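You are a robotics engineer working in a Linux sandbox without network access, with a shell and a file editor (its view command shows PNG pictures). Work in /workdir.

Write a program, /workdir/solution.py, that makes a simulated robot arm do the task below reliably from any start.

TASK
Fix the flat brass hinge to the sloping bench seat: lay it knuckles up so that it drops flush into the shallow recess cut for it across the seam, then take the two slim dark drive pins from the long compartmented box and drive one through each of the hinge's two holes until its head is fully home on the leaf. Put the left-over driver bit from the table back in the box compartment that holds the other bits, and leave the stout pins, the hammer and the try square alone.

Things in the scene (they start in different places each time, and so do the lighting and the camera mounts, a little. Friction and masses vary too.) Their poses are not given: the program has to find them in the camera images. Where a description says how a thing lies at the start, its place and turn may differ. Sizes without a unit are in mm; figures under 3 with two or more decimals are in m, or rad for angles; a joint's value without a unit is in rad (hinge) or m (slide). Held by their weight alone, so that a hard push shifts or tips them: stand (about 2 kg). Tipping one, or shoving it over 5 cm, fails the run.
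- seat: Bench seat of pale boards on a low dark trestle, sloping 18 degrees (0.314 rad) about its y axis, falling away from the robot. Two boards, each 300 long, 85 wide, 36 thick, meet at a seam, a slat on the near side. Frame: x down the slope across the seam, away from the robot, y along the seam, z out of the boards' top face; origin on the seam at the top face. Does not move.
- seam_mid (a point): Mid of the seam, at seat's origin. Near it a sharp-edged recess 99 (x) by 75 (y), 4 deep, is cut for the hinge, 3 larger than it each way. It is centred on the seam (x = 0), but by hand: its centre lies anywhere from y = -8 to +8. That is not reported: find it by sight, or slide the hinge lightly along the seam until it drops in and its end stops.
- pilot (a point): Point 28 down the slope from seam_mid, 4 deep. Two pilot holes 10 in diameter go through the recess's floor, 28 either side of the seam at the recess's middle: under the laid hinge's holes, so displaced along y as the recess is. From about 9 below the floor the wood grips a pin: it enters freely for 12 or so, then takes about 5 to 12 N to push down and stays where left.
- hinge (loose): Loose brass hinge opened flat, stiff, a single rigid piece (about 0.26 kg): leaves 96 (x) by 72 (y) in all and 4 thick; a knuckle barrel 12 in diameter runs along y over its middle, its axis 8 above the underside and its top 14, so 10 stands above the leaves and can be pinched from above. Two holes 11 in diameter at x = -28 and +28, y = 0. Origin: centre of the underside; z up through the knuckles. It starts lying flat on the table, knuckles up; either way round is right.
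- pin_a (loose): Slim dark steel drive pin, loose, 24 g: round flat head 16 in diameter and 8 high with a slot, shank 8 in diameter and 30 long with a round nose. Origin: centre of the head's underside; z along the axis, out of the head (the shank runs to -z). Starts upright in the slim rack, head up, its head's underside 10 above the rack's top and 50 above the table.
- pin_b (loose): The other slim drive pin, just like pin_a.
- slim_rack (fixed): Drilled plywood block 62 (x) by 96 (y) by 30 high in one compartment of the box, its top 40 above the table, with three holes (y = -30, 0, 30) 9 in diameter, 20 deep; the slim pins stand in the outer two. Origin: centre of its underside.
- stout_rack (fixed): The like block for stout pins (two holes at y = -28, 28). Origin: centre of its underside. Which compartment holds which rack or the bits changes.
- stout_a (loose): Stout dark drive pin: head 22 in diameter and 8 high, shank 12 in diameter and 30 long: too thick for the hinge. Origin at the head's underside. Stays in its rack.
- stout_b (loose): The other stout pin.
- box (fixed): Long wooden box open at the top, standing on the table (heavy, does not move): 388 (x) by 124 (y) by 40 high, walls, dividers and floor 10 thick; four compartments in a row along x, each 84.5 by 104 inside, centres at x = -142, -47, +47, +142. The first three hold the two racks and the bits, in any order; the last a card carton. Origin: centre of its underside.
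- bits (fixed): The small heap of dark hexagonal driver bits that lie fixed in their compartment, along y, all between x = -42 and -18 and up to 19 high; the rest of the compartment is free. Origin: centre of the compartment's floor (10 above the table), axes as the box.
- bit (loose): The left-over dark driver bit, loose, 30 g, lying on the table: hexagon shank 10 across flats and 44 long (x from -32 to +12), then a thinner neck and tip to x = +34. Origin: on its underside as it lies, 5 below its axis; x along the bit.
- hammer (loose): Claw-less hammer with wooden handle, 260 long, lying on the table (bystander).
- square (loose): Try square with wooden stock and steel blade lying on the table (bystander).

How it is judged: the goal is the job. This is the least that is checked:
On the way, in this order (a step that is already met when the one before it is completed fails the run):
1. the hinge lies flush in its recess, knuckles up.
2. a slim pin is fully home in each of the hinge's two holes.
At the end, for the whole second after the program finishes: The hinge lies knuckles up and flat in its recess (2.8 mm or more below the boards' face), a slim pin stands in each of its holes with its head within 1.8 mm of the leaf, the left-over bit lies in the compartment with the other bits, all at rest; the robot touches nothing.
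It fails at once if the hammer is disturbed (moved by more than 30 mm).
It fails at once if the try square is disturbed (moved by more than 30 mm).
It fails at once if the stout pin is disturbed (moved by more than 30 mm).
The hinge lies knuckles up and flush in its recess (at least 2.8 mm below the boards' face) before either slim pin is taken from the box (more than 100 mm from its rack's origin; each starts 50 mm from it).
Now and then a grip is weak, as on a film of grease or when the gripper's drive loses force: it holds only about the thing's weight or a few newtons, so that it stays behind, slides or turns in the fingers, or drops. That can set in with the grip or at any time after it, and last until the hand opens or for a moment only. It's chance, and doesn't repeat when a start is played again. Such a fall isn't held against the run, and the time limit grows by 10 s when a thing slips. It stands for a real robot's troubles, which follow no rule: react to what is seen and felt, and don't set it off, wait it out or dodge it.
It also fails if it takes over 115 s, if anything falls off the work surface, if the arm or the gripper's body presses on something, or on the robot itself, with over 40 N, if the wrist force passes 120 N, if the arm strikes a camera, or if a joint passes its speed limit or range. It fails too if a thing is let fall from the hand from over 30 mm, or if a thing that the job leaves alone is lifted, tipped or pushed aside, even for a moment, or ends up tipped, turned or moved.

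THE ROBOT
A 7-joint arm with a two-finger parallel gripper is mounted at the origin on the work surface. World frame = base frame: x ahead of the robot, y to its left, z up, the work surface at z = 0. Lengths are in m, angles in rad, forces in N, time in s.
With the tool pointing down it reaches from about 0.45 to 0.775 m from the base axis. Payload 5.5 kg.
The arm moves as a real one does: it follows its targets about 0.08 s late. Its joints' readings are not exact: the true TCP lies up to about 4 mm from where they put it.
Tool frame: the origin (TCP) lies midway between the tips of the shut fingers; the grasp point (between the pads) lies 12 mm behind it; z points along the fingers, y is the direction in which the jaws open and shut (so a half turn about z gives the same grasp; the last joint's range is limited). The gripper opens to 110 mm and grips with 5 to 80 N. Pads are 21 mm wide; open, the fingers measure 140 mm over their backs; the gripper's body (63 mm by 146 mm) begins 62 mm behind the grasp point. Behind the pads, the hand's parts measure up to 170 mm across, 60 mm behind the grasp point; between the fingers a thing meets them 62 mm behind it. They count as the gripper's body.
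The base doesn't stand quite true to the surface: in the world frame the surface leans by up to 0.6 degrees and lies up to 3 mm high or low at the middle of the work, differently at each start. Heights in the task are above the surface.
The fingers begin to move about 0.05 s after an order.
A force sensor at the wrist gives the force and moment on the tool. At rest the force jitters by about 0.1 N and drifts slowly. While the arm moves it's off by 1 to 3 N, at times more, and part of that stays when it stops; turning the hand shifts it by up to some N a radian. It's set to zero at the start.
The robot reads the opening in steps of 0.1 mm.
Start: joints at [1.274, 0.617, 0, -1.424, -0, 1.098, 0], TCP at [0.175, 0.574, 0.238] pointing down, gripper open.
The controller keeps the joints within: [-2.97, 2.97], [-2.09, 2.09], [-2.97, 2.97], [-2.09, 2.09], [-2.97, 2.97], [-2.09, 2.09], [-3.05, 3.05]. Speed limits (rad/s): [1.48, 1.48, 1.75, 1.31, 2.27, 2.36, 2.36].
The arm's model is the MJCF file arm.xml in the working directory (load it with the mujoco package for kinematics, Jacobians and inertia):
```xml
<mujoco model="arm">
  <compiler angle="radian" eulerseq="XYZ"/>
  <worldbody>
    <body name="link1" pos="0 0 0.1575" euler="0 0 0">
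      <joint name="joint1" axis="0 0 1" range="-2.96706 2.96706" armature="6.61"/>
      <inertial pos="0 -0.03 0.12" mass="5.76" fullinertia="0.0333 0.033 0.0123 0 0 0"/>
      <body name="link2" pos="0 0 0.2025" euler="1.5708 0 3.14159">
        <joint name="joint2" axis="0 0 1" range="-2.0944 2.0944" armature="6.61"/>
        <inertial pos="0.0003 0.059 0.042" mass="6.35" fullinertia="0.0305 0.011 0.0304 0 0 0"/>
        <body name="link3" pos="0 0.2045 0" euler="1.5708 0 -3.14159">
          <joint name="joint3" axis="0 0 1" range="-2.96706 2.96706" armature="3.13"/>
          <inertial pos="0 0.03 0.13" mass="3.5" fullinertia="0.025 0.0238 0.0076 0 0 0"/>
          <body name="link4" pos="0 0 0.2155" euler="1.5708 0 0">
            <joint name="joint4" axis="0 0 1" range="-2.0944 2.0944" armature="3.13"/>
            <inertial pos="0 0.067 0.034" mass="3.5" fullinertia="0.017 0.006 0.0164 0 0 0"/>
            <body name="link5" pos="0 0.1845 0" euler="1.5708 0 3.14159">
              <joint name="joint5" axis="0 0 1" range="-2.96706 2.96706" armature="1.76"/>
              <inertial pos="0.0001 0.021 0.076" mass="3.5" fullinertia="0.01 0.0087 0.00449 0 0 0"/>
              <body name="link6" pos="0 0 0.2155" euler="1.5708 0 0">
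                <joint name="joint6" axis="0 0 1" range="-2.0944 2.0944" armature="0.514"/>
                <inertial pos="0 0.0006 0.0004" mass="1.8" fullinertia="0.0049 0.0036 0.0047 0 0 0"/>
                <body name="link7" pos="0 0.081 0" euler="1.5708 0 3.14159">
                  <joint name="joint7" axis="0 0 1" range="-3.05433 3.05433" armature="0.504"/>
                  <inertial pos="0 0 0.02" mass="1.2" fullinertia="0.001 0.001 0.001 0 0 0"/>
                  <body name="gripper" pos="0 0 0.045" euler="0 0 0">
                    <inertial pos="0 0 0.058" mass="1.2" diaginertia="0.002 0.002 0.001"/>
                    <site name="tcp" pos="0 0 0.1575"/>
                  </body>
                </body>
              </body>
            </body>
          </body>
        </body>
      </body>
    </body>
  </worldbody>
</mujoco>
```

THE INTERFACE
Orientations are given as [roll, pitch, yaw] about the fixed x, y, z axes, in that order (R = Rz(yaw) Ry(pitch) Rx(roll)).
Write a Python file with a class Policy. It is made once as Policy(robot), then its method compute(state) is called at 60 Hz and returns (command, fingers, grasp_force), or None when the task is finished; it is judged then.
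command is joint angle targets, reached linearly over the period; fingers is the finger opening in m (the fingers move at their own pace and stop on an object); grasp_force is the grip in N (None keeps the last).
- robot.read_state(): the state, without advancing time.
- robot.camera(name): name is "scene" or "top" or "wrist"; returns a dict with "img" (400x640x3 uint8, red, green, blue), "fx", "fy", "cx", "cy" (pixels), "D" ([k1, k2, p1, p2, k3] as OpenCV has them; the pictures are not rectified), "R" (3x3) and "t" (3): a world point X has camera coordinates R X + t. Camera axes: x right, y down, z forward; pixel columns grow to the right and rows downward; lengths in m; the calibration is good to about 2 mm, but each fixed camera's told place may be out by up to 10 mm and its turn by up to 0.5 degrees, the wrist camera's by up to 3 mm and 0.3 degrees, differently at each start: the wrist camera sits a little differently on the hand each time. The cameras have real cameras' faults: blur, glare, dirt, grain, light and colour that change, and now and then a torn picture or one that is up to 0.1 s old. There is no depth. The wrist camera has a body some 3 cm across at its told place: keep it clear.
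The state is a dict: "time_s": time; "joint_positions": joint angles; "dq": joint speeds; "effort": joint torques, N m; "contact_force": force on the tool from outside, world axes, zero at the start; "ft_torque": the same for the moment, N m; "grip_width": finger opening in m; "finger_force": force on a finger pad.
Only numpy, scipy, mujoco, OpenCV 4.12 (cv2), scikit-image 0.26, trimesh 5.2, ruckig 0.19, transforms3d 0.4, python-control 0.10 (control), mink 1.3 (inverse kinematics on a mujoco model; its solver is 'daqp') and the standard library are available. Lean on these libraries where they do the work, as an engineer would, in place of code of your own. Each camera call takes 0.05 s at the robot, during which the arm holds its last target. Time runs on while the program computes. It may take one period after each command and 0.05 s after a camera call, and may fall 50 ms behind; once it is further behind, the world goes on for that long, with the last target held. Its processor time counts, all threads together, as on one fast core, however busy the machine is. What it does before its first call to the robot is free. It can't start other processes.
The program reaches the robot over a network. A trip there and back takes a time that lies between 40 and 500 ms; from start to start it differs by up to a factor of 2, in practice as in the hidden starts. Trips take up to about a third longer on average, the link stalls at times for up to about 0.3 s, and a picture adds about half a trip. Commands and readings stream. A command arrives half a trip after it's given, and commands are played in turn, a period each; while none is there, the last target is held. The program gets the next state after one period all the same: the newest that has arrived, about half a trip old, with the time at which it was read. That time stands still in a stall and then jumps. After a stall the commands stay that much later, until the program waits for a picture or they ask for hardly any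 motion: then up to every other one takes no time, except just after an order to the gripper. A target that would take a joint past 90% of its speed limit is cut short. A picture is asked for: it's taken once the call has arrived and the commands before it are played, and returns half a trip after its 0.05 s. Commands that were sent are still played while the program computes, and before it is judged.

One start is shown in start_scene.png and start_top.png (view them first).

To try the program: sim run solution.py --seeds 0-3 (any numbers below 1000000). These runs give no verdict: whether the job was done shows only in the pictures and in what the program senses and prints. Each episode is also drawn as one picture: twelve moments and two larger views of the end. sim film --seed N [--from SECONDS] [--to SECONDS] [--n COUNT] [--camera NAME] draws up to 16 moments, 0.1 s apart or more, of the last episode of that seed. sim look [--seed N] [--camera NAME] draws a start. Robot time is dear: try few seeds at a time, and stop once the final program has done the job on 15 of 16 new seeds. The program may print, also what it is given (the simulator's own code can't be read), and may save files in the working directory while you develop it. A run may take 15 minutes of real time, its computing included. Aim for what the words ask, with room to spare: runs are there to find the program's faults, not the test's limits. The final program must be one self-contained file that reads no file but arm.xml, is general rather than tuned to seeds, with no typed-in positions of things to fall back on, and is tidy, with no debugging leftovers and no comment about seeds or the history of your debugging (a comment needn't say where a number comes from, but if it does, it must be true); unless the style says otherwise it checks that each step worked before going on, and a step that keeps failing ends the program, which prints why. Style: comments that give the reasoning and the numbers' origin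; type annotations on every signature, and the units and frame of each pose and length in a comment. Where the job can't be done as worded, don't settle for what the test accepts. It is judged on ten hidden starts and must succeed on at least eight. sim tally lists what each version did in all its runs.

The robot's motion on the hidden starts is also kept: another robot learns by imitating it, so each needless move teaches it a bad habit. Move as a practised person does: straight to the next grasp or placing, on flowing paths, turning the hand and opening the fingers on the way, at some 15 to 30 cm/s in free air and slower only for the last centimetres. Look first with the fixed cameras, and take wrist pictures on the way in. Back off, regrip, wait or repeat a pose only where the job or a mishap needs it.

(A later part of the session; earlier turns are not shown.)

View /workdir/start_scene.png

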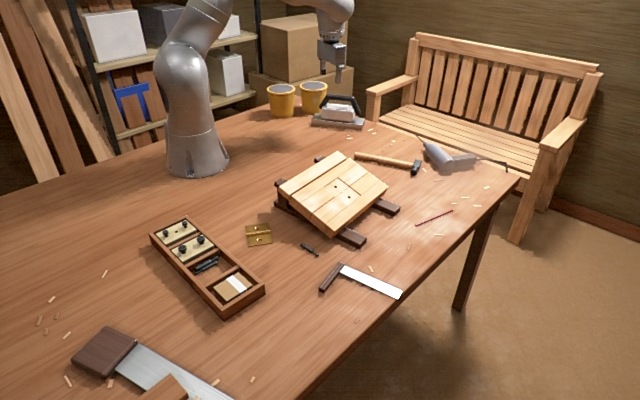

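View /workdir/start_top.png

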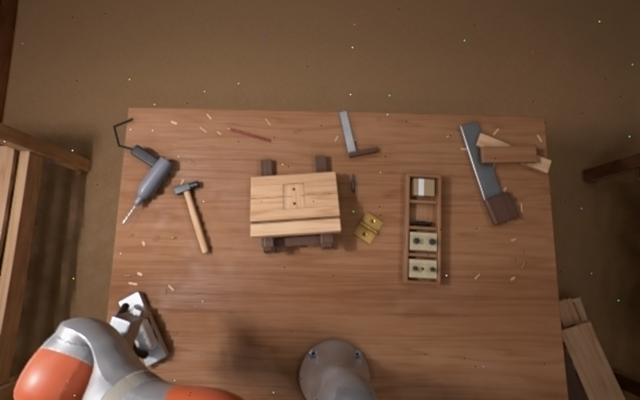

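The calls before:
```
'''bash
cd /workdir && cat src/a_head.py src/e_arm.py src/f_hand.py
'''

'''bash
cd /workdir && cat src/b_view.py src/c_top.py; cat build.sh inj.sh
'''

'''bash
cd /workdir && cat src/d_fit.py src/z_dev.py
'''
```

```text
from __future__ import annotations

from collections import deque
from dataclasses import dataclass
from itertools import product
from typing import Any, Callable, Generator, Optional, Sequence

import cv2
import mink
import mujoco
import numpy as np
from scipy.ndimage import gaussian_filter1d, map_coordinates
from scipy.optimize import least_squares
from scipy.spatial.transform import Rotation

cv2.setNumThreads(1)  # processor time counts over all threads, so more of them gain nothing

Array = np.ndarray
Command = tuple[Array, float, float]  # joint targets (rad), finger opening (m), grip (N)
Script = Generator[Command, None, Any]  # a piece of the job: yields one command a period

MM = 1e-3
DT = 1 / 60  # s, the command period
SLOPE = 0.314  # rad, the seat's fall about its y axis
SEAT_HEIGHT = 0.080  # m, the seam above the table, as measured with the wrist camera


def pose(xyz: Sequence[float] = (0, 0, 0), yaw: float = 0.0, pitch: float = 0.0,
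         roll: float = 0.0) -> Array:
    """4x4 pose from a place (m) and R = Rz(yaw) Ry(pitch) Rx(roll) (rad), in the parent frame."""
    out = np.eye(4)
    out[:3, :3] = Rotation.from_euler("xyz", [roll, pitch, yaw]).as_matrix()
    out[:3, 3] = xyz
    return out


def apply(frame: Array, points: Any) -> Array:
    """Points (m) given in `frame`, expressed in that frame's parent."""
    return np.asarray(points, float) @ frame[:3, :3].T + frame[:3, 3]


def inverse(frame: Array) -> Array:
    """The parent frame as seen from `frame`."""
    return np.linalg.inv(frame)


def shifted(frame: Array, offset: Any) -> Array:
    """`frame` moved by `offset` (m, along its parent's axes) without turning."""
    out = frame.copy()
    out[:3, 3] += offset
    return out


def yaw_of(frame: Array) -> float:
    """Heading (rad) of the frame's x axis about the parent's z."""
    return float(np.arctan2(frame[1, 0], frame[0, 0]))


def nearest_half_turn(angle: float, to: float) -> float:
    """`angle` (rad) changed by whole half turns so as to lie closest to `to`."""
    return to + (angle - to + np.pi / 2) % np.pi - np.pi / 2


SPEED_LIMITS = np.array([1.48, 1.48, 1.75, 1.31, 2.27, 2.36, 2.36])  # rad/s
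CRUISE = 0.28  # m/s in free air
CAREFUL = 0.07  # m/s for the last centimetres
DOWN = pose(roll=np.pi)  # the tool pointing into a frame's x-y plane, its x along the frame's x

Leg = tuple[Array, float]  # TCP pose to head for (world, m), speed on the way there (m/s)


class Failure(Exception):
    """The job cannot go on; the message says why."""


class Arm:
    """Kinematics and path planning."""

    def __init__(self) -> None:
        model = mujoco.MjModel.from_xml_path("arm.xml")
        self.config = mink.Configuration(model)
        self.reach = mink.FrameTask("tcp", "site", position_cost=1.0, orientation_cost=0.3)
        # The spare freedom is used to keep the elbow upright (joint 3 at zero).
        self.elbow = mink.PostureTask(model, cost=[0, 0, 0.05, 0, 0, 0, 0])
        self.elbow.set_target(np.zeros(7))

    def forward(self, q: Array) -> Array:
        """TCP pose (world, m) at joint angles `q` (rad)."""
        self.config.update(q)
        return self.config.get_transform_frame_to_world("tcp", "site").as_matrix()

    def solve(self, tcp: Array, q: Array) -> Array:
        """Joint angles (rad) near `q` for a TCP pose (world, m), or as close to it as the arm gets."""
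        self.reach.set_target(mink.SE3.from_matrix(tcp))
        for _ in range(8):
            self.config.update(q)
            step = mink.solve_ik(self.config, [self.reach, self.elbow], 1.0, "daqp", damping=1e-6, limits=[])
            q = q + step / max(1.0, np.abs(step).max() / 0.3)
            q[3] = min(q[3], -0.2)  # short of the straight elbow, where joint speeds blow up
            q = np.clip(q, -self.config.model.jnt_range[:, 1] + 0.04, self.config.model.jnt_range[:, 1] - 0.04)
            if np.abs(step).max() < 3e-3:  # what a Newton step this small leaves is under 0.01 mm
                break
        return q

    @staticmethod
    def coordinates(tcp: Array) -> Array:
        """Place (m), tilt from the vertical (rotation vector x, y) and yaw (rad) of a TCP pose, in
        the world. The yaw is unwrapped so that going from one to another keeps joint 7 in range."""
        up = -tcp[:3, 2]
        tilt = np.cross([0, 0, 1], up) / np.sinc(np.arccos(min(up[2], 1.0)) / np.pi)
        yaw = yaw_of(Rotation.from_rotvec(-tilt).as_matrix() @ tcp[:3, :3])
        bearing = np.arctan2(tcp[1, 3], tcp[0, 3])
        return np.r_[tcp[:3, 3], tilt[:2], bearing + (yaw - bearing) % (2 * np.pi)]

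    @staticmethod
    def tcp_at(coordinates: Array) -> Array:
        """The TCP pose (world, m) that has these `coordinates`."""
        tcp = pose(coordinates[:3], coordinates[5]) @ DOWN
        tcp[:3, :3] = Rotation.from_rotvec([*coordinates[3:5], 0]).as_matrix() @ tcp[:3, :3]
        return tcp

    def reaches(self, tcp: Array, q: Array) -> bool:
        """Whether the arm can go from `q` (rad) to a TCP pose (world, m) and have some range left."""
        for node in np.linspace(self.coordinates(self.forward(q)), self.coordinates(tcp), 5)[1:]:
            q = self.solve(self.tcp_at(node), q)
        spare = self.config.model.jnt_range[:, 1] - np.abs(q)
        return bool(np.allclose(self.forward(q), tcp, atol=1e-3) and spare.min() > 0.08 and q[3] < -0.3)

    def path(self, q: Array, legs: Sequence[Leg], blend: float) -> Array:
        """Joint targets (rad), one a period, from rest at `q` to rest at the end of the legs.
        Corners are rounded over up to `blend` (m) either side."""
        corners = np.array([self.coordinates(t) for t in [self.forward(q)] + [t for t, _ in legs]])
        lengths = np.linalg.norm(np.diff(corners[:, :3], axis=0), axis=1) + 1e-9
        nodes, speeds = [corners[0]], []
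        for i, (_, speed) in enumerate(legs):
            a, b, last = corners[i], corners[i + 1], i == len(legs) - 1
            end = b if last else b + (a - b) * min(0.5, blend / lengths[i])
            gap = end - nodes[-1]
            count = 1 + int(max(np.linalg.norm(gap[:3]) / 0.02, np.linalg.norm(gap[3:]) / 0.15))
            nodes += list(np.linspace(nodes[-1], end, count + 1)[1:])
            speeds += [speed] * count
            if not last:  # a quadratic Bezier curve round the corner
                out = b + (corners[i + 2] - b) * min(0.5, blend / lengths[i + 1])
                for s in np.linspace(0, 1, 5)[1:]:
                    nodes.append((1 - s) ** 2 * end + 2 * s * (1 - s) * b + s * s * out)
                    speeds.append(speed if s <= 0.5 else legs[i + 1][1])
        joints = [q]
        for node in nodes[1:]:
            joints.append(self.solve(self.tcp_at(node), joints[-1]))
        if not np.allclose(self.forward(joints[-1]), legs[-1][0], atol=0.01):
            raise Failure("a pose is out of the arm's reach")
        # Each piece takes as long as its speed or 70% of the joints' speed limits demand.
        spans = np.maximum(np.linalg.norm(np.diff(np.array(nodes)[:, :3], axis=0), axis=1) / speeds,
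                           (np.abs(np.diff(joints, axis=0)) / (0.7 * SPEED_LIMITS)).max(1))
        times = np.r_[0, np.cumsum(spans + 1e-6)]
        # A moving average with a Hann window turns every change of speed into a gentle ramp.
        width = int(np.interp(max(speeds) * min(1.0, times[-1] / 0.3), [0.02, CRUISE], [10, 28]))
        window = np.hanning(width + 2)[1:-1]
        ticks = np.arange(2 - width, np.ceil(times[-1] / DT) + width) * DT
        return np.stack([np.convolve(np.interp(ticks, times, j), window / window.sum(), "valid")
                         for j in np.array(joints).T], 1)


class Bench:
    """What stands on the table, for keeping the hand clear of it."""

    def __init__(self, layout: Layout) -> None:
        self.layout = layout
        self.marks: list[Array] = []  # points of the table's surface (world, m) seen from close up

    def table(self, xy: Array) -> float:
        """Height (m) of the table at a world x, y (m): a plane through the marks, held near to level."""
        marks = np.array(self.marks)
        # A mark is good to some 0.7 mm and the lean is about 0.005 rad, hence the weight of 0.14 m.
        rows = np.vstack([np.c_[np.ones(len(marks)), marks[:, :2] - xy], 0.14 * np.eye(3)[1:]])
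        return float(np.linalg.lstsq(rows, np.r_[marks[:, 2], 0, 0], rcond=None)[0][0])

    def at_height(self, frame: Array, height: float) -> Array:
        """`frame` (world pose) moved up or down to `height` (m) above the table."""
        return shifted(frame, (0, 0, self.table(frame[:2, 3]) + height - frame[2, 3]))

    def surfaces(self, near: Array) -> list[Surface]:
        """Where a thing that fell near a world point (m) can lie: table, seat, top of the box, tray."""
        seat, box, tray = self.layout.seat, self.layout.box, self.layout.tray
        boards = seat @ pose((-0.027, 0, 0))  # with the slat
        stand = seat @ pose(pitch=-SLOPE) @ pose((-0.055, 0, 0))  # with the trestle's posts
        # On the box, only the tops of the racks and carton: the dark gaps round them look like bits.
        tops = [*self.layout.racks, box @ pose((0.142, 0, 0))]
        return [(self.at_height(pose(near), 0.0),
                 lambda plan: plan.outside(box, (0.2, 0.068)) & plan.outside(stand, (0.135, 0.15))),
                (boards, lambda plan: ~plan.outside(boards, (0.112, 0.15))),
                (box, lambda plan: ~np.all([plan.outside(top, (0.027, 0.044)) for top in tops], 0)),
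                (tray @ pose((0, 0, -0.03)), lambda plan: ~plan.outside(tray @ pose((0.014, 0, 0)), (0.028, 0.052)))]

    def clearing(self) -> Array:
        """A world pose on the open table between seat and box, well away from the bit, with its x
        towards the robot."""
        seat, box = self.layout.seat[:3, 3], self.layout.box[:3, 3]
        middle = seat + (box - seat) * (0.5 + 0.044 / np.linalg.norm(box - seat))  # half widths 150, 62 mm
        spots = [pose(yaw=np.arctan2(middle[1], middle[0])) @ pose((radius, 0, 0), np.pi) for radius in (0.53, 0.62)]
        return self.at_height(max(spots, key=lambda spot: np.linalg.norm((spot - self.layout.bits[0])[:2, 3])), 0.0)

    def floor(self, point: Array) -> float:
        """Lowest height (m) at which the TCP may travel at a world point (m). The fingers and what
        they hold reach 60 mm sideways and 35 down; the body and camera 110 sideways, but 74 higher up."""
        height = 0.06
        seat, box = self.layout.seat, self.layout.box
        x, y, _ = apply(inverse(seat @ pose(pitch=-SLOPE)), point)
        for margin, over in ((0.065, 0.065), (0.115, -0.02)):
            if -0.19 - margin < x < 0.085 + margin and abs(y) < 0.15 + margin:
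                height = max(height, seat[2, 3] - np.clip(x, -0.135, 0.08) * np.tan(SLOPE) + over)
        x, y, _ = apply(inverse(box), point)
        if abs(x) < 0.25 and abs(y) < 0.12:
            height = max(height, box[2, 3] + 0.075)  # the pins' heads stand 18 mm above the rim
        return height

    def obstacles(self) -> Array:
        """World points (m) along the outer edges of the seat, the box and the stout pins. The sizes of
        the slat and the trestle are read off the pictures."""
        layout = self.layout
        level = layout.seat @ pose(pitch=-SLOPE)
        parts = [(layout.seat @ pose((-0.027, 0, 0)), rectangle(112, 150, z)) for z in (0, -36)]
        parts += [(level @ pose((-0.025, 0, 0)), rectangle(165, 122, -55)),  # the trestle's feet
                  (level @ pose((-0.17, 0, 0)), rectangle(20, 122, 15)),  # its posts
                  (layout.box, rectangle(194, 62, 0)), (layout.tray, rectangle(42, 52, 0))]
        parts += [(layout.racks[1], arc((0, y, 18), 11)) for y in (-28, 28)]
        return np.vstack([apply(frame, outline[:, :3]) for frame, outline in parts])

    @staticmethod
    def gaps(obstacles: Array, tcp: Array, opening: float) -> tuple[float, float]:
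        """Least gaps (m) from world points (m) to the hand, and to its camera's line of sight, as it
        comes down its own axis to `tcp` (world pose) with the fingers `opening` (m) apart."""
        x, y, z = apply(inverse(tcp), obstacles).T / MM
        half = opening / 2 / MM
        # Centre x, y, half sizes x, y and lowest z (mm, tool frame): fingers, body, wrist, camera, sight.
        parts = [(0, 0, 11, half + 15, 0), (0, 0, 32, max(73, half + 30), -72), (0, 0, 65, 65, -150),
                 (-82, -20, 23, 23, -114), (-60, -15, 20, 20, -60)]
        gaps = [np.max([abs(x - cx) - hx, abs(y - cy) - hy, z - low], 0).min() * MM for cx, cy, hx, hy, low in parts]
        return min(gaps[:-1]), gaps[-1]


class Slipped(Exception):
    """The fingers have closed on nothing: what they held has gone."""

    def __init__(self, where: Array) -> None:
        super().__init__()
        self.where = where  # the TCP's place (world, m) when that showed


class Hand:
    """The robot's basic moves. Each is a Script, so that the job reads from top to bottom."""

    def __init__(self, robot: Any, arm: Arm) -> None:
        self.robot, self.arm = robot, arm
        self.state = robot.read_state()
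        self.q = np.array(self.state["joint_positions"], float)  # rad, the last target given
        self.opening, self.grip = 0.11, 40.0  # m, N
        self.held_width = 0.0  # m; closing to less than this means that the load has gone
        self.mount_error = np.zeros(3)  # m, tool frame
        self.forces = deque([np.zeros(3)], maxlen=5)  # N, world: the latest readings
        self.zero = np.zeros(3)  # N, world: the reading at rest when the last picture was taken

    def sense(self, state: dict) -> None:
        """Takes in the newest state; in a stall of the link the same one comes again."""
        if state["time_s"] > self.state["time_s"]:
            self.forces.append(np.array(state["contact_force"]))
            self.state = state

    @property
    def target(self) -> Array:
        """World pose that the TCP was last sent to."""
        return self.arm.forward(self.q)

    @property
    def tcp(self) -> Array:
        """World pose of the TCP as last reported, some 0.3 s behind the target."""
        return self.arm.forward(np.array(self.state["joint_positions"]))

    def command(self) -> Command:
        """The present targets."""
        return self.q.copy(), self.opening, self.grip

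    def wait(self, seconds: float) -> Script:
        """Holds still."""
        for _ in range(round(seconds / DT)):
            yield self.command()

    def watch_load(self, ahead: Array) -> Script:
        """If the load has gone, brakes along the joint targets `ahead` (rad) and raises Slipped."""
        if self.state["grip_width"] < self.held_width:
            self.held_width, where = 0.0, self.tcp[:3, 3]
            for at in np.cumsum(np.linspace(1, 0, 14)):
                self.q = np.array([np.interp(at, np.arange(len(ahead)), joint) for joint in ahead.T])
                yield self.command()
            print(f"At {self.state['time_s']:.1f} s the load slipped from the fingers.")
            raise Slipped(where)

    def move(self, legs: Sequence[Leg], blend: float = 0.07) -> Script:
        """Flows through the legs in free air, rounding their corners over `blend` (m)."""
        path = self.arm.path(self.q, legs, blend)
        for i, self.q in enumerate(path):
            yield self.command()
            yield from self.watch_load(path[i:])

    def feel(self, legs: Sequence[Leg], limit: float, up: Array) -> Script:
        """Follows the legs until pushed back by `limit` (N) along the world direction `up`. Returns
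        the TCP's world pose when that happened, and eases off to it; None if nothing was met."""
        path = self.arm.path(self.q, legs, 0.01)
        for i in range(len(path) + 60):  # readings lag: go on listening until the arm has arrived
            self.q = path[min(i, len(path) - 1)]
            yield self.command()
            yield from self.watch_load(self.q[None])
            if (np.median(self.forces, 0) - self.zero) @ up > limit:  # the median ignores jolts
                met = self.tcp
                for self.q in np.linspace(self.q, self.state["joint_positions"], 7)[1:]:
                    yield self.command()
                return met
            # The arm yields under load and stops short, so only its speed tells that it has arrived.
            if i >= len(path) + 18 and np.abs(self.state["dq"]).max() < 0.012:
                break
        return None

    def close(self, grip: float, width: float) -> Script:
        """Grips with `grip` (N) a thing `width` (m) across."""
        self.opening, self.grip, self.held_width = 0.0, grip, 0.55 * width
        yield from self.wait(0.3)

    def release(self, opening: float) -> Script:
        """Opens the fingers to `opening` (m) and gives them time to let go."""
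        self.opening, self.held_width = opening, 0.0
        yield from self.wait(0.15)

    def look(self) -> Script:
        """Returns a wrist picture, once the arm's lag and a picture's possible age have passed. The
        arm is then at rest, so this is also when the force sensor is zeroed."""
        yield from self.wait(0.13)
        shot = self.robot.camera("wrist")
        self.sense(self.robot.read_state())
        self.zero = np.array(self.state["contact_force"])
        self.forces.extend([self.zero] * 5)
        yield from self.watch_load(self.q[None])
        view = WristView(shot, self.tcp, self.state["grip_width"], self.mount_error)
        VIEWS.append(view) #DBG
        return view

    def find(self, finder: Callable[[WristView], Optional[Array]], tries: int = 2) -> Script:
        """Returns the world pose that `finder` makes of a wrist picture, taking another if one is
        spoilt; None if none shows the thing."""
        for _ in range(tries):
            found = finder((yield from self.look()))
            if found is not None:
                return found
        return None
```

```text
class View:
    """One picture with its lens model and `frame`, the camera's pose in the world (m)."""

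    def __init__(self, shot: dict, frame: Optional[Array] = None) -> None:
        self.shot = shot
        if frame is None:
            frame = np.eye(4)
            frame[:3, :3], frame[:3, 3] = shot["R"].T, -shot["R"].T @ shot["t"]
        self.frame = frame
        # In logarithms a change of light is an offset, which contrasts do not feel.
        self.log = np.log(shot["img"].astype(np.float32) + 8)

    def project(self, points: Array) -> Array:
        """Pixels (column, row) of world points (m); any leading shape."""
        local = (points - self.frame[:3, 3]) @ self.frame[:3, :3]
        depth = np.maximum(local[..., 2], 0.01)
        x, y = local[..., 0] / depth, local[..., 1] / depth
        k1, k2, p1, p2, k3 = self.shot["D"]
        r2 = np.minimum(x * x + y * y, 1.5)  # the polynomial means nothing outside the picture
        gain = 1 + r2 * (k1 + r2 * (k2 + r2 * k3))
        u = x * gain + 2 * p1 * x * y + p2 * (r2 + 2 * x * x)
        v = y * gain + 2 * p2 * x * y + p1 * (r2 + 2 * y * y)
        return np.stack([self.shot["fx"] * u + self.shot["cx"],
                         self.shot["fy"] * v + self.shot["cy"]], -1)

    def sample(self, pixels: Array) -> Array:
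        """Log colours at a 2-d grid of pixels."""
        return cv2.remap(self.log, pixels.astype(np.float32), None, cv2.INTER_LINEAR,
                         borderMode=cv2.BORDER_REPLICATE)


class Plan:
    """A picture redrawn to scale on the x-y plane of `frame` (world), rows along x."""

    def __init__(self, view: View, frame: Array, half: tuple[float, float], step: float) -> None:
        """`half`: half the extent in x and y (m); `step`: the size of a cell (m)."""
        self.frame, self.step = frame, step
        x, y = np.meshgrid(*(np.arange(-h, h - step / 2, step) for h in half), indexing="ij")
        self.points = apply(frame, np.stack([x, y, 0 * x], -1))
        log = view.sample(view.project(self.points))
        self.light = np.ascontiguousarray(log[..., 1])
        self.wood = 2 * log[..., 0] - log[..., 2]  # low for dark steel, less so for wood in shadow
        self.brass = 2 * log[..., 1] - log[..., 0] - log[..., 2]  # yellow, unlike any of the woods

    def outside(self, frame: Array, half: tuple[float, float]) -> Array:
        """Which cells lie off a rectangle of half sizes `half` (m) centred in `frame` (world)."""
        return (np.abs(apply(inverse(frame), self.points)[..., :2]) > half).any(-1)

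    def best(self, score: Array, turn: Array, allowed: Array) -> tuple[Array, float]:
        """World pose and score of the best of the `allowed` cells, given a Pattern's match."""
        score = np.where(allowed, score, -np.inf)
        cell = np.unravel_index(score.argmax(), score.shape)
        found = self.frame @ pose(yaw=turn[cell])
        found[:3, 3] = self.points[cell]
        return found, float(score[cell])


Patch = tuple[float, float, float, float, float]  # centre x, y, size x, y (mm), weight


class Pattern:
    """A flat pattern of light and dark, ready to be matched at several turns to a Plan."""

    def __init__(self, tests: Sequence[Sequence[Patch]], degrees: Sequence[float],
                 shape: tuple[int, int], step: float) -> None:
        """Each test is patches painted in turn; it scores mean(plus) - mean(minus), and the worst
        test counts. `shape` (cells) and `step` (m) are those of the plans to be searched."""
        cell = step / MM
        gx, gy = np.meshgrid(*(np.fft.fftfreq(n) * n * cell for n in shape), indexing="ij")
        self.turns = []
        for yaw in np.radians(degrees):
            u, v = np.cos(yaw) * gx + np.sin(yaw) * gy, np.cos(yaw) * gy - np.sin(yaw) * gx
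            spectra = []
            for patches in tests:
                paint = np.zeros_like(u)
                for x, y, w, h, weight in patches:
                    inside = np.minimum(w / 2 - abs(u - x), h / 2 - abs(v - y))
                    paint += np.clip(inside / cell + 0.5, 0, 1) * (weight - paint)
                plus, minus = np.maximum(paint, 0), np.maximum(-paint, 0)
                spectra.append(cv2.dft((plus / plus.sum() - minus / minus.sum()).astype(np.float32)))
            self.turns.append((float(yaw), spectra))

    def match(self, image: Array) -> tuple[Array, Array]:
        """For each cell of a plan's `image`: the best score of any turn, and that turn (rad)."""
        spectrum = cv2.dft(image)
        best, turn = np.full_like(image, -np.inf), np.zeros_like(image)
        for yaw, spectra in self.turns:
            score = np.min([cv2.idft(cv2.mulSpectrums(spectrum, s, 0, conjB=True),
                                     flags=cv2.DFT_SCALE | cv2.DFT_REAL_OUTPUT) for s in spectra], 0)
            turn[score > best] = yaw
            np.maximum(best, score, out=best)
        return best, turn


COMPARTMENTS = (-142, -47, 47)  # mm, box x of those that hold the racks and the bits


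@dataclass
class Layout:
    """Where things are: world poses (m), with the axes that the task gives."""
    seat: Array  # on the seam
    hinge: Array
    bits: list[Array]  # where the loose bit may be, the likeliest first
    box: Array  # this and the following: centres at the height of the rim, 40 mm above the table
    racks: list[Array]  # the likelier slim one first
    tray: Array  # the bits' compartment

    def correct(self, error: Array) -> None:
        """Moves everything by the top camera's `error` (m, world), once a closer look has shown it."""
        for frame in (self.seat, self.hinge, self.box, self.tray, *self.bits, *self.racks):
            frame[:3, 3] += error

    def fix_box(self, rack: Array) -> None:
        """Moves the box and its parts so that the first rack has the world pose `rack`."""
        change = rack @ inverse(self.racks[0])
        self.box, self.tray, self.racks = change @ self.box, change @ self.tray, [change @ r for r in self.racks]


class Survey:
    """Finds everything to within about 2 cm in a picture from the top camera."""

    STEP = 3.75 * MM  # about one of its pixels on the table
    HALF = (0.3, 0.6)  # m, half the searched area, which covers the arm's reach ahead of it

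    def __init__(self) -> None:
        grid = (tuple(round(2 * h / self.STEP) for h in self.HALF), self.STEP)
        # The boards and the slat with the dark gap between, foreshortened by the slope.
        self.seat = Pattern([[(-25, 0, 240, 330, -1), (-25, 0, 210, 300, 0.2), (-25, 0, 170, 260, 0),
                              (-85, 0, 8, 300, -2)]], np.arange(-30, 31, 2), *grid)
        self.hinge = Pattern([[(0, 0, 120, 96, -1), (0, 0, 96, 72, 1)]], np.arange(-90, 90, 15), *grid)
        self.rim = Pattern([[(0, 0, 112, 88, -1), (0, 0, 101, 77, 1), (0, 0, 91, 67, -0.3), (0, 0, 14, 72, 0.5)]],
                           np.arange(-90, 90, 5), *grid)
        # Darker than each side and each end: shadows and the tools are longer, wider or one-sided.
        around = [(0, 13, 60, 10, 1), (0, -13, 60, 10, 1), (42, 0, 10, 10, 1), (-42, 0, 10, 10, 1)]
        self.bit = Pattern([[(0, 0, 56, 8, -1), side] for side in around], np.arange(-90, 90, 10), *grid)
        # Pale racks and carton, each in a dark gap; one pattern for each place of the bits.
        self.boxes = []
        for tray in COMPARTMENTS:
            patches = [(142, 0, 84, 104, -1), (142, 0, 62, 80, 1),
                       (tray, 0, 84, 104, -0.3), (tray - 30, 0, 22, 70, -2)]
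            for x in set(COMPARTMENTS) - {tray}:
                patches += [(x, 0, 84, 104, -1), (x, 0, 62, 96, 1),
                            (x, -29, 18, 18, -2), (x, 29, 18, 18, -2)]
            self.boxes.append(Pattern([patches], np.arange(-20, 21, 2), *grid))

    def plan(self, view: View, height: float) -> tuple[Plan, Array]:
        """The area at `height` (m) above the table, and which of its cells are near enough to reach."""
        plan = Plan(view, pose((0.6, 0, height)), self.HALF, self.STEP)
        reach = np.hypot(plan.points[..., 0], plan.points[..., 1])
        return plan, (reach > 0.38) & (reach < 0.83) & (plan.points[..., 0] > 0.35)

    def layout(self, view: View, side: View) -> Optional[Layout]:
        """The layout from the top camera's `view`, or None unless things stand out clearly."""
        plan, near = self.plan(view, SEAT_HEIGHT)
        seat, seat_score = plan.best(*self.seat.match(plan.light), near)
        seat = seat @ pose(pitch=SLOPE)

        plan, near = self.plan(view, 40 * MM)
        near &= plan.outside(seat, (0.15, 0.2))
        matches = [plan.best(*pattern.match(plan.light), near) for pattern in self.boxes]
        which = int(np.argmax([score for _, score in matches]))
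        box, box_score = matches[which]
        racks = [box @ pose((x * MM, 0, 0)) for x in COMPARTMENTS]
        tray = racks.pop(which)
        racks.sort(key=lambda rack: -self.slimness(view, rack))

        plan, near = self.plan(view, 5 * MM)
        near &= plan.outside(box, (0.2, 0.07)) & plan.outside(seat, (0.19, 0.15))
        hinge, hinge_score = plan.best(*self.hinge.match(plan.brass), near)
        # Colour is too smeared to give the hinge's turn; its sharp outline does.
        outline = np.minimum(np.hypot(*np.gradient(plan.light)), 0.1)
        hinge, _ = plan.best(*self.rim.match(outline), ~plan.outside(hinge, (0.02, 0.02)))
        if min(seat_score, box_score) < 0.15 or hinge_score < 0.04:  # a third of the least seen
            return None
        # Seen from so far, the hammer's head passes for a bit; the seat stands between the two.
        box_side = np.sign(apply(inverse(seat), box[:3, 3])[1])
        near &= box_side * apply(inverse(seat), plan.points)[..., 1] > 0
        bits = self.bits(plan, side, near & plan.outside(hinge, (0.048, 0.036)))
        return Layout(seat, shifted(hinge, (0, 0, -5 * MM)), bits, box, racks, tray)

    def bits(self, plan: Plan, side: View, allowed: Array) -> list[Array]:
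        """The likeliest world poses of the bit, best first. It is only 3 pixels wide and may lie in
        the seat's shadow, so the scene camera (`side`), good to some 2 cm, has a say as well."""
        score, turn = self.bit.match(plan.wood)
        second, _ = self.bit.match(self.plan(side, 5 * MM)[0].wood)
        second = cv2.dilate(np.where(allowed, second, 0), np.ones((13, 13), np.uint8))
        score = np.sqrt(np.maximum(score, 0.02) * np.maximum(second, 0.02))
        self.scores = [] #DBG
        found = []
        for _ in range(3):
            bit, sc = plan.best(score, turn, allowed)
            self.scores.append(sc) #DBG
            found.append(shifted(bit, (0, 0, -5 * MM)))
            allowed = allowed & plan.outside(bit, (0.05, 0.05))
        return found

    @staticmethod
    def slimness(view: View, rack: Array) -> float:
        """High for a rack (world pose of its top) with an empty middle hole and small heads."""
        light = Plan(view, rack, (0.024, 0.045), 1.5 * MM).light
        dark = np.percentile(light, 80) - light
        return float(dark[10:22, 25:36].max() - 2 * np.maximum(dark, 0).mean())


cd /workdir; cat src/[a-g]_*.py src/z_dev.py > dev.py; cat src/[a-g]_*.py | grep -v '#DBG' > solution.py
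rm -f inj/*; i=0; for p in "$@"; do echo "$p" > inj/$i.todo; i=$((i+1)); done
```

```text
# An outline is rows of: point (m), unit tangent (both in the thing's frame), and which side of the
# edge is the darker: +1 the left as the camera sees it (inside an anticlockwise loop), -1 the right,
# 0 either.

def edge(start: Any, end: Any, dark: int = 0, spacing: float = 2.0) -> Array:
    """Outline of a straight edge; ends and spacing in mm, in the thing's frame."""
    span = np.subtract(end, start, dtype=float)
    count = max(2, round(np.linalg.norm(span) / spacing))
    points = start + np.outer((np.arange(count) + 0.5) / count, span)
    return np.c_[points * MM, np.tile(span / np.linalg.norm(span), (count, 1)), np.full(count, dark)]


def arc(centre: Any, radius: float, dark: int = 0, middle: float = 0.0, half: float = np.pi,
        count: int = 24) -> Array:
    """Outline of an anticlockwise arc about z (mm, the thing's frame), `half` rad either side of `middle`."""
    angle = middle + half * ((2 * np.arange(count) + 1) / count - 1)
    c, s = np.cos(angle), np.sin(angle)
    return np.c_[(centre + radius * np.c_[c, s, 0 * c]) * MM, -s, c, 0 * c, np.full(count, dark)]


def rectangle(half_x: float, half_y: float, z: float, dark: int = 0) -> Array:
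    """Outline of a rectangle about the z axis (mm, the thing's frame)."""
    corners = [(half_x, -half_y, z), (half_x, half_y, z), (-half_x, half_y, z), (-half_x, -half_y, z)]
    return np.vstack([edge(corners[i - 1], corners[i], dark, 3.0) for i in range(4)])


def moved(frame: Array, outline: Array) -> Array:
    """An outline given in `frame` (m), expressed in that frame's parent."""
    return np.c_[apply(frame, outline[:, :3]), outline[:, 3:6] @ frame[:3, :3].T, outline[:, 6]]


def pad_outline(opening: float) -> Array:
    """The edges of the dark pads that the wrist camera sees against the scene (tool frame), for an
    opening (m) of over 50 mm. The pads are 21 mm wide, 3 thick and 24 long."""
    y = opening / 2 / MM
    parts = []
    for side in (1, -1):
        parts += [edge((-10.5, side * y, 0), (10.5, side * y, 0), -side, 1.0),
                  edge((10.5, side * y, 0), (10.5, side * y, -24), -side, 1.0),
                  edge((-10.5, side * (y + 2.6), 0), (-10.5, side * (y + 0.4), 0), -side, 0.3)]
    return np.vstack(parts)


def hinge_outline(eye: Array) -> Array:
    """The hinge's edges in its own frame, seen from `eye` (m, same frame): the leaves' top, their
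    holes, and the foot of any side in plain view."""
    foot = rectangle(48, 36, 0)
    sight = eye - foot[:, :3]
    facing = (sight * np.cross(foot[:, 3:6], (0, 0, 1))).sum(1) / (sight ** 2).sum(1)
    return np.vstack([rectangle(48, 36, 4), HOLES, foot[facing * 4 * MM * 365 > 2.2]])  # at least 2.2 pixels from the top edge


def pin_outline(eye: Array, length: float = 30.0) -> Array:
    """A slim pin's silhouette in its own frame, seen from `eye` (m, same frame), with `length` (mm)
    of its shank standing free."""
    sight = eye / np.linalg.norm(eye)
    toward, slant = float(np.arctan2(eye[1], eye[0])), sight[2] / np.hypot(sight[0], sight[1])
    across = np.array([-np.sin(toward), np.cos(toward), 0.0])
    # Of each of the head's rims, half is on the silhouette. The top one is chamfered by 0.7 mm.
    low, dark = (toward, 1) if slant > 0 else (toward + np.pi, -1)
    parts = [arc((0, 0, 7.3), 7.9, dark, low + np.pi, 1.45, 20)]
    parts += [arc((0, 0, 0.2), 7.9, dark, low + side * 1.05, 0.4, 5) for side in (1, -1)]
    sides = [(8, 7.3, 0.0)]  # radius, from z, to z (mm)
    start = max(7 * slant, 0) + 1  # the head hides the first of the shank
    if start < min(length, 26) - 3:
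        sides.append((4, -start, -min(length, 26)))
    for radius, top, bottom in sides:
        parts += [edge((0, 0, top) - radius * across, (0, 0, bottom) - radius * across, 1, 1.5),
                  edge((0, 0, bottom) + radius * across, (0, 0, top) + radius * across, 1, 1.5)]
    if length > 26 and start < 26:  # the nose: half of a ball's outline, square to the line of sight
        ball = pose((0, 0, -26 * MM))
        sight = (eye - ball[:3, 3]) / np.linalg.norm(eye - ball[:3, 3])
        ball[:3, :3] = np.c_[np.cross(across, sight), across, sight]
        parts.append(moved(ball, arc((0, 0, 0), 4, 1, 0.0, 1.4, 14)))
    return np.vstack(parts)


# Origin: the recess's centre, on the face. The holes look 0.08 mm further out than they are: without
# that allowance the floor is seen 0.6 mm above where it is felt.
PILOTS = np.vstack([arc((x, 0, -4), 5, 1) for x in (-28.08, 28.08)])
HOLES = np.vstack([arc((x, 0, 4), 6.4, 1) for x in (-28, 28)])  # the hinge's, as countersunk in the pictures
# In the recess the hinge is brighter than the gap round it, which tells its edges from the recess's.
# Only its downhill edge, which mostly slides up to the wall, may look either way.
LAID_HINGE = np.vstack([edge((48, -36, 4), (48, 36, 4), 0, 3.0), edge((48, 36, 4), (-48, 36, 4), -1, 3.0),
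                        edge((-48, 36, 4), (-48, -36, 4), -1, 3.0), edge((-48, -36, 4), (48, -36, 4), -1, 3.0), HOLES])
RACK = np.vstack([rectangle(31, 48, 0, -1), arc((0, 0, 0), 4.5, 1)])  # origin: centre of its top
RACK_PINS = [pose((0, y * MM, 10 * MM)) for y in (30, -30)]  # the slim pins' poses in that frame
BIT = np.vstack([edge((-32, -5.5, 5), (12, -5.5, 5), 1), edge((12, 5.5, 5), (-32, 5.5, 5), 1),
                 edge((14, -3, 5), (33, -3.6, 5), 1), edge((33, 3.6, 5), (14, 3, 5), 1),
                 edge((-32.5, 4, 5), (-32.5, -4, 5), 1, 1.0), edge((34, -3, 5), (34, 3, 5), 1, 0.8)])
# A fallen pin rests on its head's rim and its nose, 0.15 rad from flat: its pose in a frame on the
# surface under its middle, with x towards the head.
LYING_PIN = pose((11 * MM, 0, 7.9 * MM), pitch=np.pi / 2 - 0.15)

Surface = tuple[Array, Callable[[Plan], Array]]  # a plane (world pose) and which cells of a plan it covers
Fit = tuple[Array, float]  # a world pose (m), and the share of the outline that lies on an edge there


class WristView(View):
    """A picture from the wrist camera, which knows where the hand hides the scene."""

    def __init__(self, shot: dict, tcp: Array, opening: float, mount_error: Array) -> None:
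        """`tcp`: world pose when it was taken; `opening` (m); `mount_error`: the camera's true less
        its told place (m, tool frame)."""
        super().__init__(shot)
        self.tcp, self.opening = tcp, opening
        self.frame = shifted(self.frame, tcp[:3, :3] @ mount_error)
        self.tone = shot["img"].astype(np.float32) / 255
        self.clear = np.ones(shot["img"].shape[:2], np.uint8)
        fingers = [((-11, 11), side * (opening / 2 / MM + np.array([-0.7, 16])), (-70, 0.7)) for side in (1, -1)]
        for box in fingers + [((-33, 0), (-75, 75), (-83, -82))]:  # x, y, z ranges (mm, tool frame)
            corners = self.project(apply(tcp, np.stack(np.meshgrid(*box), -1).reshape(-1, 3) * MM))
            cv2.fillConvexPoly(self.clear, cv2.convexHull(corners.round().astype(np.int32)), 0)

    def eye(self, frame: Array) -> Array:
        """The camera's place (m) in `frame` (world pose)."""
        return apply(inverse(frame), self.frame[:3, 3])

    def shows(self, pixels: Array, masked: bool = True) -> Array:
        """Which pixels lie within the picture and, if `masked`, not behind the hand."""
        size = np.array(self.clear.shape[::-1])
        cells = np.clip(pixels.round().astype(int), 0, size - 1)
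        inside = ((pixels > 3) & (pixels < size - 4)).all(-1)
        return inside & (self.clear[cells[..., 1], cells[..., 0]] > 0) if masked else inside

    def fit(self, outline: Array, guess: Array, spread: Sequence[float], reach: float = 7.0,
            masked: bool = True) -> Fit:
        """Lays `outline` on the picture's edges, which are sought `reach` pixels either side.

        `guess` is a world pose, trusted to `spread`: x, y, z (mm) and turns about them (degrees), in
        its own frame. Shadows and grain give rival edges, so many starts are refined and the one that
        explains most wins. Bright parts bleed into dark ones, which would pass for being nearer, so
        the width of that bleed is a seventh unknown."""
        scale = np.r_[np.multiply(spread[:3], MM), np.radians(spread[3:])]
        random = np.random.default_rng(0)

        def placed(x: Array) -> Array:
            """The guess changed by `x` (in units of `spread`), as a world pose."""
            return guess @ pose(x[:3] * scale[:3], *(x[3:6] * scale[3:])[::-1])

        x = np.zeros(7)
        for radius, starts in ((reach, 80), (3.0, 8), (2.0, 1)):
            pixels = self.project(apply(placed(x), outline[:, :3]))
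            seen = self.shows(pixels, masked)
            if seen.mean() < 0.3:
                return guess, 0.0
            part, pixels = outline[seen], pixels[seen]
            along = self.project(apply(placed(x), part[:, :3] + part[:, 3:6] * 1e-4)) - pixels
            along /= np.linalg.norm(along, axis=1, keepdims=True) + 1e-12
            normal = along[:, ::-1] * (-1, 1)
            steps, offsets, weights, rising = self.edges(pixels, along, normal, part[:, 6], radius)
            # How far each point moves along its normal (pixels) for a unit of each unknown.
            slope = np.stack([((self.project(apply(placed(x + d), part[:, :3])) - pixels) * normal).sum(1) / 0.01
                              for d in 0.01 * np.eye(7)[:6]] + [-0.4 * rising], 1)
            scatter = np.linalg.inv(slope.T @ slope / len(part) / (0.4 * radius) ** 2 + np.eye(7))
            change = random.multivariate_normal(np.zeros(7), scatter, starts) * np.r_[np.ones(6), 0]
            change[0] = 0
            rows = np.arange(len(part))
            for tolerance in (2.5, 1.5, 1.0, 0.7, 0.7) if starts > 1 else (0.7, 0.6, 0.6):
                at = change @ slope.T + x[6] * slope[:, 6]
                cell = np.clip(np.round((at - steps[0]) / (steps[1] - steps[0])).astype(int), 0, len(steps) - 1)
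                miss, weight = offsets[rows, cell] - at, weights[rows, cell]
                pull = slope.T * (weight / (1 + (miss / tolerance) ** 2) ** 2)[:, None]  # sheds wrong edges
                step = np.linalg.solve(pull @ slope + np.eye(7), pull @ miss[..., None] - (x + change)[..., None])
                change += step[..., 0]
                miss -= step[..., 0] @ slope.T
            best = np.argmax((weight * np.exp(-(miss / 0.8) ** 2)).sum(1) - 0.5 * ((x + change) ** 2).sum(1))
            x = x + change[best]
        self.dbg = getattr(self, "dbg", []) + [(self.project(apply(placed(x), part[:, :3])), pixels + normal * offsets[rows, cell[0]][:, None], miss[0], weight[0])]; self.bleed = 0.4 * x[6] #DBG
        return placed(x), float(np.sum((np.abs(miss[0]) < 0.9) & (weight[0] > 0.2)) / max(len(part), 0.6 * len(outline)))

    def edges(self, pixels: Array, along: Array, normal: Array, dark: Array,
              radius: float) -> tuple[Array, Array, Array, Array]:
        """Scans `radius` pixels either way along each pixel's `normal`. Returns the offsets scanned;
        for each of them the nearest edge's offset and weight (0 to 1); and whether it gets brighter
        (+1) or darker (-1) along the normal."""
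        steps = np.arange(-radius - 1, radius + 1.01, 0.25)
        rays = pixels[:, None] + normal[:, None] * steps[:, None]
        profile = np.mean([cv2.remap(self.tone, (rays + k * along[:, None]).astype(np.float32), None,
                                     cv2.INTER_LINEAR) for k in (-1, 0, 1)], 0)
        slope = gaussian_filter1d(profile, 2.5, axis=1, order=1, mode="nearest") * 4  # per pixel
        slope /= profile.mean((1, 2), keepdims=True) + 0.03
        strength = np.where(dark[:, None] == 0, np.sqrt((slope ** 2).mean(2)), dark[:, None] * slope.mean(2))
        before, middle, after = strength[:, :-2], strength[:, 1:-1], strength[:, 2:]
        peak = (middle >= before) & (middle > after) & (middle > np.maximum(0.025, 0.2 * middle.max(1, keepdims=True)))
        steps = steps[1:-1]
        exact = steps + 0.25 * np.clip(0.5 * (before - after) / np.minimum(before - 2 * middle + after, -1e-9), -1, 1)
        index = np.arange(len(steps))
        left = np.maximum.accumulate(np.where(peak, index, -999), 1)
        right = np.minimum.accumulate(np.where(peak, index, 999)[:, ::-1], 1)[:, ::-1]
        nearest = np.clip(np.where(index - left < right - index, left, right), 0, index[-1])
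        weight = peak * middle ** 2 / (middle ** 2 + 0.08 ** 2)  # the wood's grain stays under 0.08
        weight *= (np.abs(middle) / (np.abs(middle.max(1, keepdims=True)) + 1e-6)).clip(0, 1) ** 0.4
        rising = np.where(dark == 0, np.sign(slope.mean((1, 2))), dark)
        return steps, np.take_along_axis(exact, nearest, 1), np.take_along_axis(weight, nearest, 1), rising


def accepted(fits: Sequence[Fit], least: float) -> Optional[Array]:
    """World pose of the best of the fits, if at least the share `least` of its outline found an edge."""
    found, support = max(fits, key=lambda fit: fit[1])
    print("     fit", __import__("sys")._getframe(1).f_code.co_name, [round(f[1], 2) for f in fits]) #DBG
    return found if support >= least else None


class CloseUp:
    """Finds things in wrist pictures to a fraction of a millimetre, given roughly where they are.
    Guesses and results are world poses (m); None means that the thing was not seen clearly."""

    NEAR = ((0.096, 0.096), 1.5 * MM)  # half extent and cell size (m) of the plan round a guess
    WIDE = ((0.32, 0.32), 2.5 * MM)  # the same for finding what has fallen

    def __init__(self) -> None:
        few, half, whole = np.arange(-8, 9, 2), np.arange(-90, 90, 5), np.arange(-180, 180, 10)
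        shank, head = (-4, 0, 26, 6, -1), (15, 0, 7, 13, -1)
        # For each thing: the channel of the plan, the height of what is seen (m), the tests, the turns.
        shapes = {
            "pilots": ("light", -4 * MM, [[(x, 0, w, h, 1), (x, 0, 12, 12, 0), (x, 0, 7, 7, -1)]
                                          for x in (-28, 28) for w, h in ((20, 5), (5, 20))], few),
            "rack": ("light", 0.0, [[(0, 0, 74, 104, -1), (0, 0, 62, 96, 1), (0, 0, 46, 84, 0.2)]], few),
            "hinge": ("brass", 4 * MM, [[(0, 0, 108, 84, -1), (0, 0, 96, 72, 1), (0, 0, 80, 56, 0.2)]], half),
            "bit": ("wood", 5 * MM, [[(0, 0, 60, 7, -1), beside] for beside in
                                     ((0, 12, 60, 6, 1), (0, -12, 60, 6, 1), (40, 0, 6, 12, 1), (-40, 0, 6, 12, 1))], half),
            "pin": ("wood", 6 * MM, [[shank, beside] for beside in ((-6, 10, 24, 5, 1), (-6, -10, 24, 5, 1), (-26, 0, 6, 10, 1))]
                    + [[head, beside] for beside in ((27, 0, 5, 16, 1), (15, 15, 8, 4, 1), (15, -15, 8, 4, 1))], whole),
        }
        self.patterns = {}
        for name, (channel, height, tests, turns) in shapes.items():
            for area in (self.NEAR, self.WIDE):
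                shape = (round(2 * area[0][0] / area[1]),) * 2
                self.patterns[name, area] = (channel, height, Pattern(tests, turns, shape, area[1]))

    def rough(self, view: WristView, name: str, plane: Array, area: tuple, allowed: Callable[[Plan], Array],
              count: int = 1) -> list[tuple[Array, float]]:
        """World poses and contrasts of the `count` best matches of a thing lying on the x-y plane of `plane`."""
        channel, height, pattern = self.patterns[name, area]
        plan = Plan(view, plane @ pose((0, 0, height)), *area)
        image, shown = getattr(plan, channel), view.shows(view.project(plan.points))
        if not shown.any():
            return []
        image[~shown] = np.median(image[shown])  # so that the hand itself matches nothing
        score, turn = pattern.match(image)
        cells, found = allowed(plan) & shown, []
        while len(found) < count and cells.any():
            place, contrast = plan.best(score, turn, cells)
            found.append((place @ pose((0, 0, -height)), contrast))
            cells &= plan.outside(place, (0.015, 0.015))
        return found

    def near(self, view: WristView, name: str, guess: Array) -> Array:
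        """The best match of a thing within 45 mm of `guess`, on its x-y plane."""
        found = self.rough(view, name, guess, self.NEAR, lambda plan: ~plan.outside(guess, (0.045, 0.045)))
        return found[0][0] if found else guess

    @staticmethod
    def refine(view: WristView, name: str, rough: Array, tilt: float = 0.0) -> Fit:
        """A loose thing's outline fitted from a rough pose on a surface; it may lean by `tilt` degrees."""
        if name == "hinge":
            return view.fit(hinge_outline(view.eye(rough)), rough, (8, 8, 8, tilt, tilt, 5))
        if name == "bit":
            fits = [view.fit(BIT, rough @ pose(yaw=turn), (5, 5, 1.0, 0, tilt, 6)) for turn in (0, np.pi)]
            return max(fits, key=lambda fit: fit[1])
        pin = rough @ LYING_PIN
        pin, support = view.fit(pin_outline(view.eye(pin)), pin, (0.7, 5, 5, 8, tilt, 0))
        return pin @ inverse(LYING_PIN), support

    def loose(self, view: WristView, name: str, guess: Array, within: float, tilt: float) -> Optional[Array]:
        """The hinge, the bit or a fallen pin (then the frame under it), lying `within` (m) of `guess`
        and leaning by up to some `tilt` degrees."""
        fits = [(guess, 0.0)]
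        for start, contrast in self.rough(view, name, guess, self.NEAR, lambda plan: ~plan.outside(guess, (within, within)), 3):
            # Glare can bleach the brass, but steel is always darker than wood.
            if (name == "hinge" or contrast > 0.12) and max(support for _, support in fits) < 0.8:
                fits.append(self.refine(view, name, start, tilt))
                print("      near", round(contrast, 2)) #DBG
        return accepted(fits, 0.6 if name == "hinge" else 0.55)

    def leaning_hinge(self, view: WristView, guess: Array) -> Optional[Array]:
        """A fallen hinge near `guess` that has come to rest with an edge up on something."""
        fits = []
        for lean, way in product(np.radians([15, 35]), np.radians(np.arange(0, 360, 45))):
            plane = guess @ pose((0, 0, 0.042 * np.sin(lean)), way, lean)
            fits.append(self.refine(view, "hinge", self.near(view, "hinge", plane), 12.0))
        return accepted(fits, 0.72)

    def fallen(self, view: WristView, name: str, surfaces: Sequence[Surface], others: Sequence[Array]) -> list[Fit]:
        """Where a thing may lie in a picture from high up: on any of the surfaces, but not at the poses
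        of `others`. Each place comes with a merit of up to 1, the best first, and needs a closer look."""
        fits = []
        for plane, covers in surfaces:
            def allowed(plan: Plan) -> Array:
                """The cells on this surface that are in question."""
                return np.all([covers(plan), *(plan.outside(other, (0.018, 0.018)) for other in others)], 0)

            centre = apply(inverse(plane), view.tcp[:3, 3]) * (1, 1, 0)
            for start, contrast in self.rough(view, name, plane @ pose(centre), self.WIDE, allowed, 3):
                if contrast > 0.08:
                    found, support = self.refine(view, name, start, 3.0)
                    print("      cand", (found[:3, 3] * 1000).round(), round(contrast, 2), round(support, 2)) #DBG
                    fits.append((found, support * min(contrast / (0.2 if name == "hinge" else 0.6), 1.0)))
        return sorted(fits, key=lambda fit: -fit[1])

    @staticmethod
    def pads(view: WristView) -> Fit:
        """Where the finger pads appear to be, which shows how the camera sits on the hand."""
        return view.fit(pad_outline(view.opening), view.tcp, (2, 2, 2, 0, 0, 0), 11.0, masked=False)

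    def recess(self, view: WristView, guess: Array) -> Optional[Array]:
        """The recess (seat axes, origin at its centre on the boards' face), by its pilot holes."""
        return accepted([view.fit(PILOTS, self.near(view, "pilots", guess), (8, 8, 8, 0, 0, 4), 5.0)], 0.7)

    @staticmethod
    def hinge_at_hand(view: WristView, guess: Array) -> Optional[Array]:
        """The hinge between the fingers; in a weak grip it may have slid or swung."""
        return accepted([view.fit(hinge_outline(view.eye(guess)), guess, (1.5, 2, 1.5, 2, 2, 1.5), 9.0)], 0.55)

    @staticmethod
    def laid_hinge(view: WristView, recess: Array, flush: bool) -> Optional[Array]:
        """The hinge in its recess; unless it is known to be `flush`, it may be caught on the rim."""
        spread = (1.5, 1.5, 0.5, 0.4, 0.4, 1) if flush else (2, 2, 2, 2, 2, 1.5)
        # Seen from downhill, the recess's rim is all that shows of the downhill edge.
        outline = LAID_HINGE if view.eye(recess)[0] < 0.04 else LAID_HINGE[LAID_HINGE[:, 6] != 0]
        return accepted([view.fit(outline, recess @ pose((0, 0, -4 * MM)), spread, 9.0)], 0.5)

    def full_rack(self, view: WristView, guess: Array) -> Optional[Array]:
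        """The top of the rack, if two slim pins stand in it. Their spacing helps to give its distance."""
        rough = self.near(view, "rack", guess)
        heads = [moved(pin, pin_outline(view.eye(rough @ pin), 0)) for pin in RACK_PINS]
        rack = accepted([view.fit(np.vstack([RACK, *heads]), rough, (6, 6, 5, 0, 0, 3), 9.0)], 0.55)
        if rack is None or any(self.standing_pin(view, rack @ pin) is None for pin in RACK_PINS):
            return None
        return rack

    @staticmethod
    def standing_pin(view: WristView, guess: Array) -> Optional[Array]:
        """A slim pin standing within 2 mm or so of `guess`, by its head; a stout one does not fit."""
        return accepted([view.fit(pin_outline(view.eye(guess), 0), guess, (1.2, 1.2, 0, 0, 0, 0), 4.0)], 0.65)

    @staticmethod
    def pin_in_hole(view: WristView, home: Array) -> Optional[Array]:
        """A pin standing at any depth in the hole where it will have the pose `home`."""
        fits = []
        for proud in (0, 5, 10, 15, 20):  # mm
            guess = home @ pose((0, 0, proud * MM))
            play = 0.5 + proud / 10  # mm: the less deep it stands, the more it may lean
            fits.append(view.fit(pin_outline(view.eye(guess), proud), guess, (play, play, 3, 2, 2, 0)))
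        return accepted(fits, 0.45)  # the head's side mirrors the brass, so much of the outline is faint

    @staticmethod
    def held_pin(view: WristView, guess: Array, hanging: bool) -> Optional[Array]:
        """The pin in the fingers. They centre it in y; a weak grip lets it slide down or, if it
        is `hanging` straight from them, swing."""
        def fit(slide: float, swing: float) -> Fit:
            """From the guess slid down by `slide` (m) and swung by `swing` (rad) about the head's middle."""
            start = guess @ pose((0, 0, 4 * MM - slide), pitch=swing) @ pose((0, 0, -4 * MM))
            return view.fit(pin_outline(view.eye(start)), start, (0.5, 0.3, 1.5, 1.5, 2.5, 0), 9.0)

        fits = [fit(0.0, 0.0), fit(3 * MM, 0.0)]
        if hanging and max(support for _, support in fits) < 0.7:
            # Over the slope its weight swings the nose towards the camera. The hole in the background
            # can pass for such a nose, so these fits have to be clearly better.
            swung = [fit(MM, swing) for swing in np.radians([5, -5, -10, -15, -20])]
            fits += [(found, support - 0.1) for found, support in swung]
        return accepted(fits, 0.5)




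import pickle,time,traceback
np.set_printoptions(precision=2,suppress=True,linewidth=150)
VIEWS=[];LOG=[];MARK=[];CUR=[None]
def vec(T): return np.r_[T[:3,3]*1000,np.degrees(Rotation.from_matrix(T[:3,:3]).as_euler('xyz'))].round(2)
def log(*a):
    print('%.1f'%CUR[0].hand.state['time_s'],*a); MARK.append((len(LOG),str(a[0])))
_P=Policy
class Policy(_P):
    def __init__(s,r):
        super().__init__(r);CUR[0]=s;s.name='data/r_%d.pkl'%(time.time()*1000);print(s.name)
        s.plan=None;s.n=0;s.k=0;s.prev=1
        import os,glob
        for f in sorted(glob.glob('inj/*.todo')):
            try: os.rename(f,f[:-5]+'.done')
            except OSError: continue
            s.plan=eval(open(f[:-5]+'.done').read());print('INJECT',s.plan);break
    def lay_hinge(s,g):
        off=s.plan.pop('off',None) if s.plan else None
        if off is None: return (yield from super().lay_hinge(g))
        R=s.recess; s.recess=R@pose(np.array(off)*MM); rel=s.hand.release
        def release(o): s.recess=R; s.hand.release=rel; yield from rel(o)
        s.hand.release=release
        return (yield from super().lay_hinge(g))
    def inject(s,c):
        # plan: {nth grasp: seconds after it}
        if s.hand.held_width>0 and s.prev==0: s.n+=1;s.k=0
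        s.prev=s.hand.held_width;s.k+=1
        if s.plan and s.n in s.plan and 0<=s.k-s.plan[s.n]*60<15 and s.hand.held_width>0: return (c[0],s.hand.held_width/.55+.004,c[2])
        return c
    def compute(s,st):
        try: c=super().compute(st)
        except Exception: traceback.print_exc(limit=-3,file=__import__('sys').stdout); c=None
        if c is not None: c=s.inject(c); LOG.append((st,c))
        if c is None or len(LOG)%600==0:
            pickle.dump(dict(log=LOG,mark=MARK,views=[dict(shot=v.shot,tcp=v.tcp,opening=v.opening,dbg=getattr(v,'dbg',[])) for v in VIEWS],err=s.hand.mount_error,recess=getattr(s,'recess',None)),open(s.name,'wb'))
        return c
```

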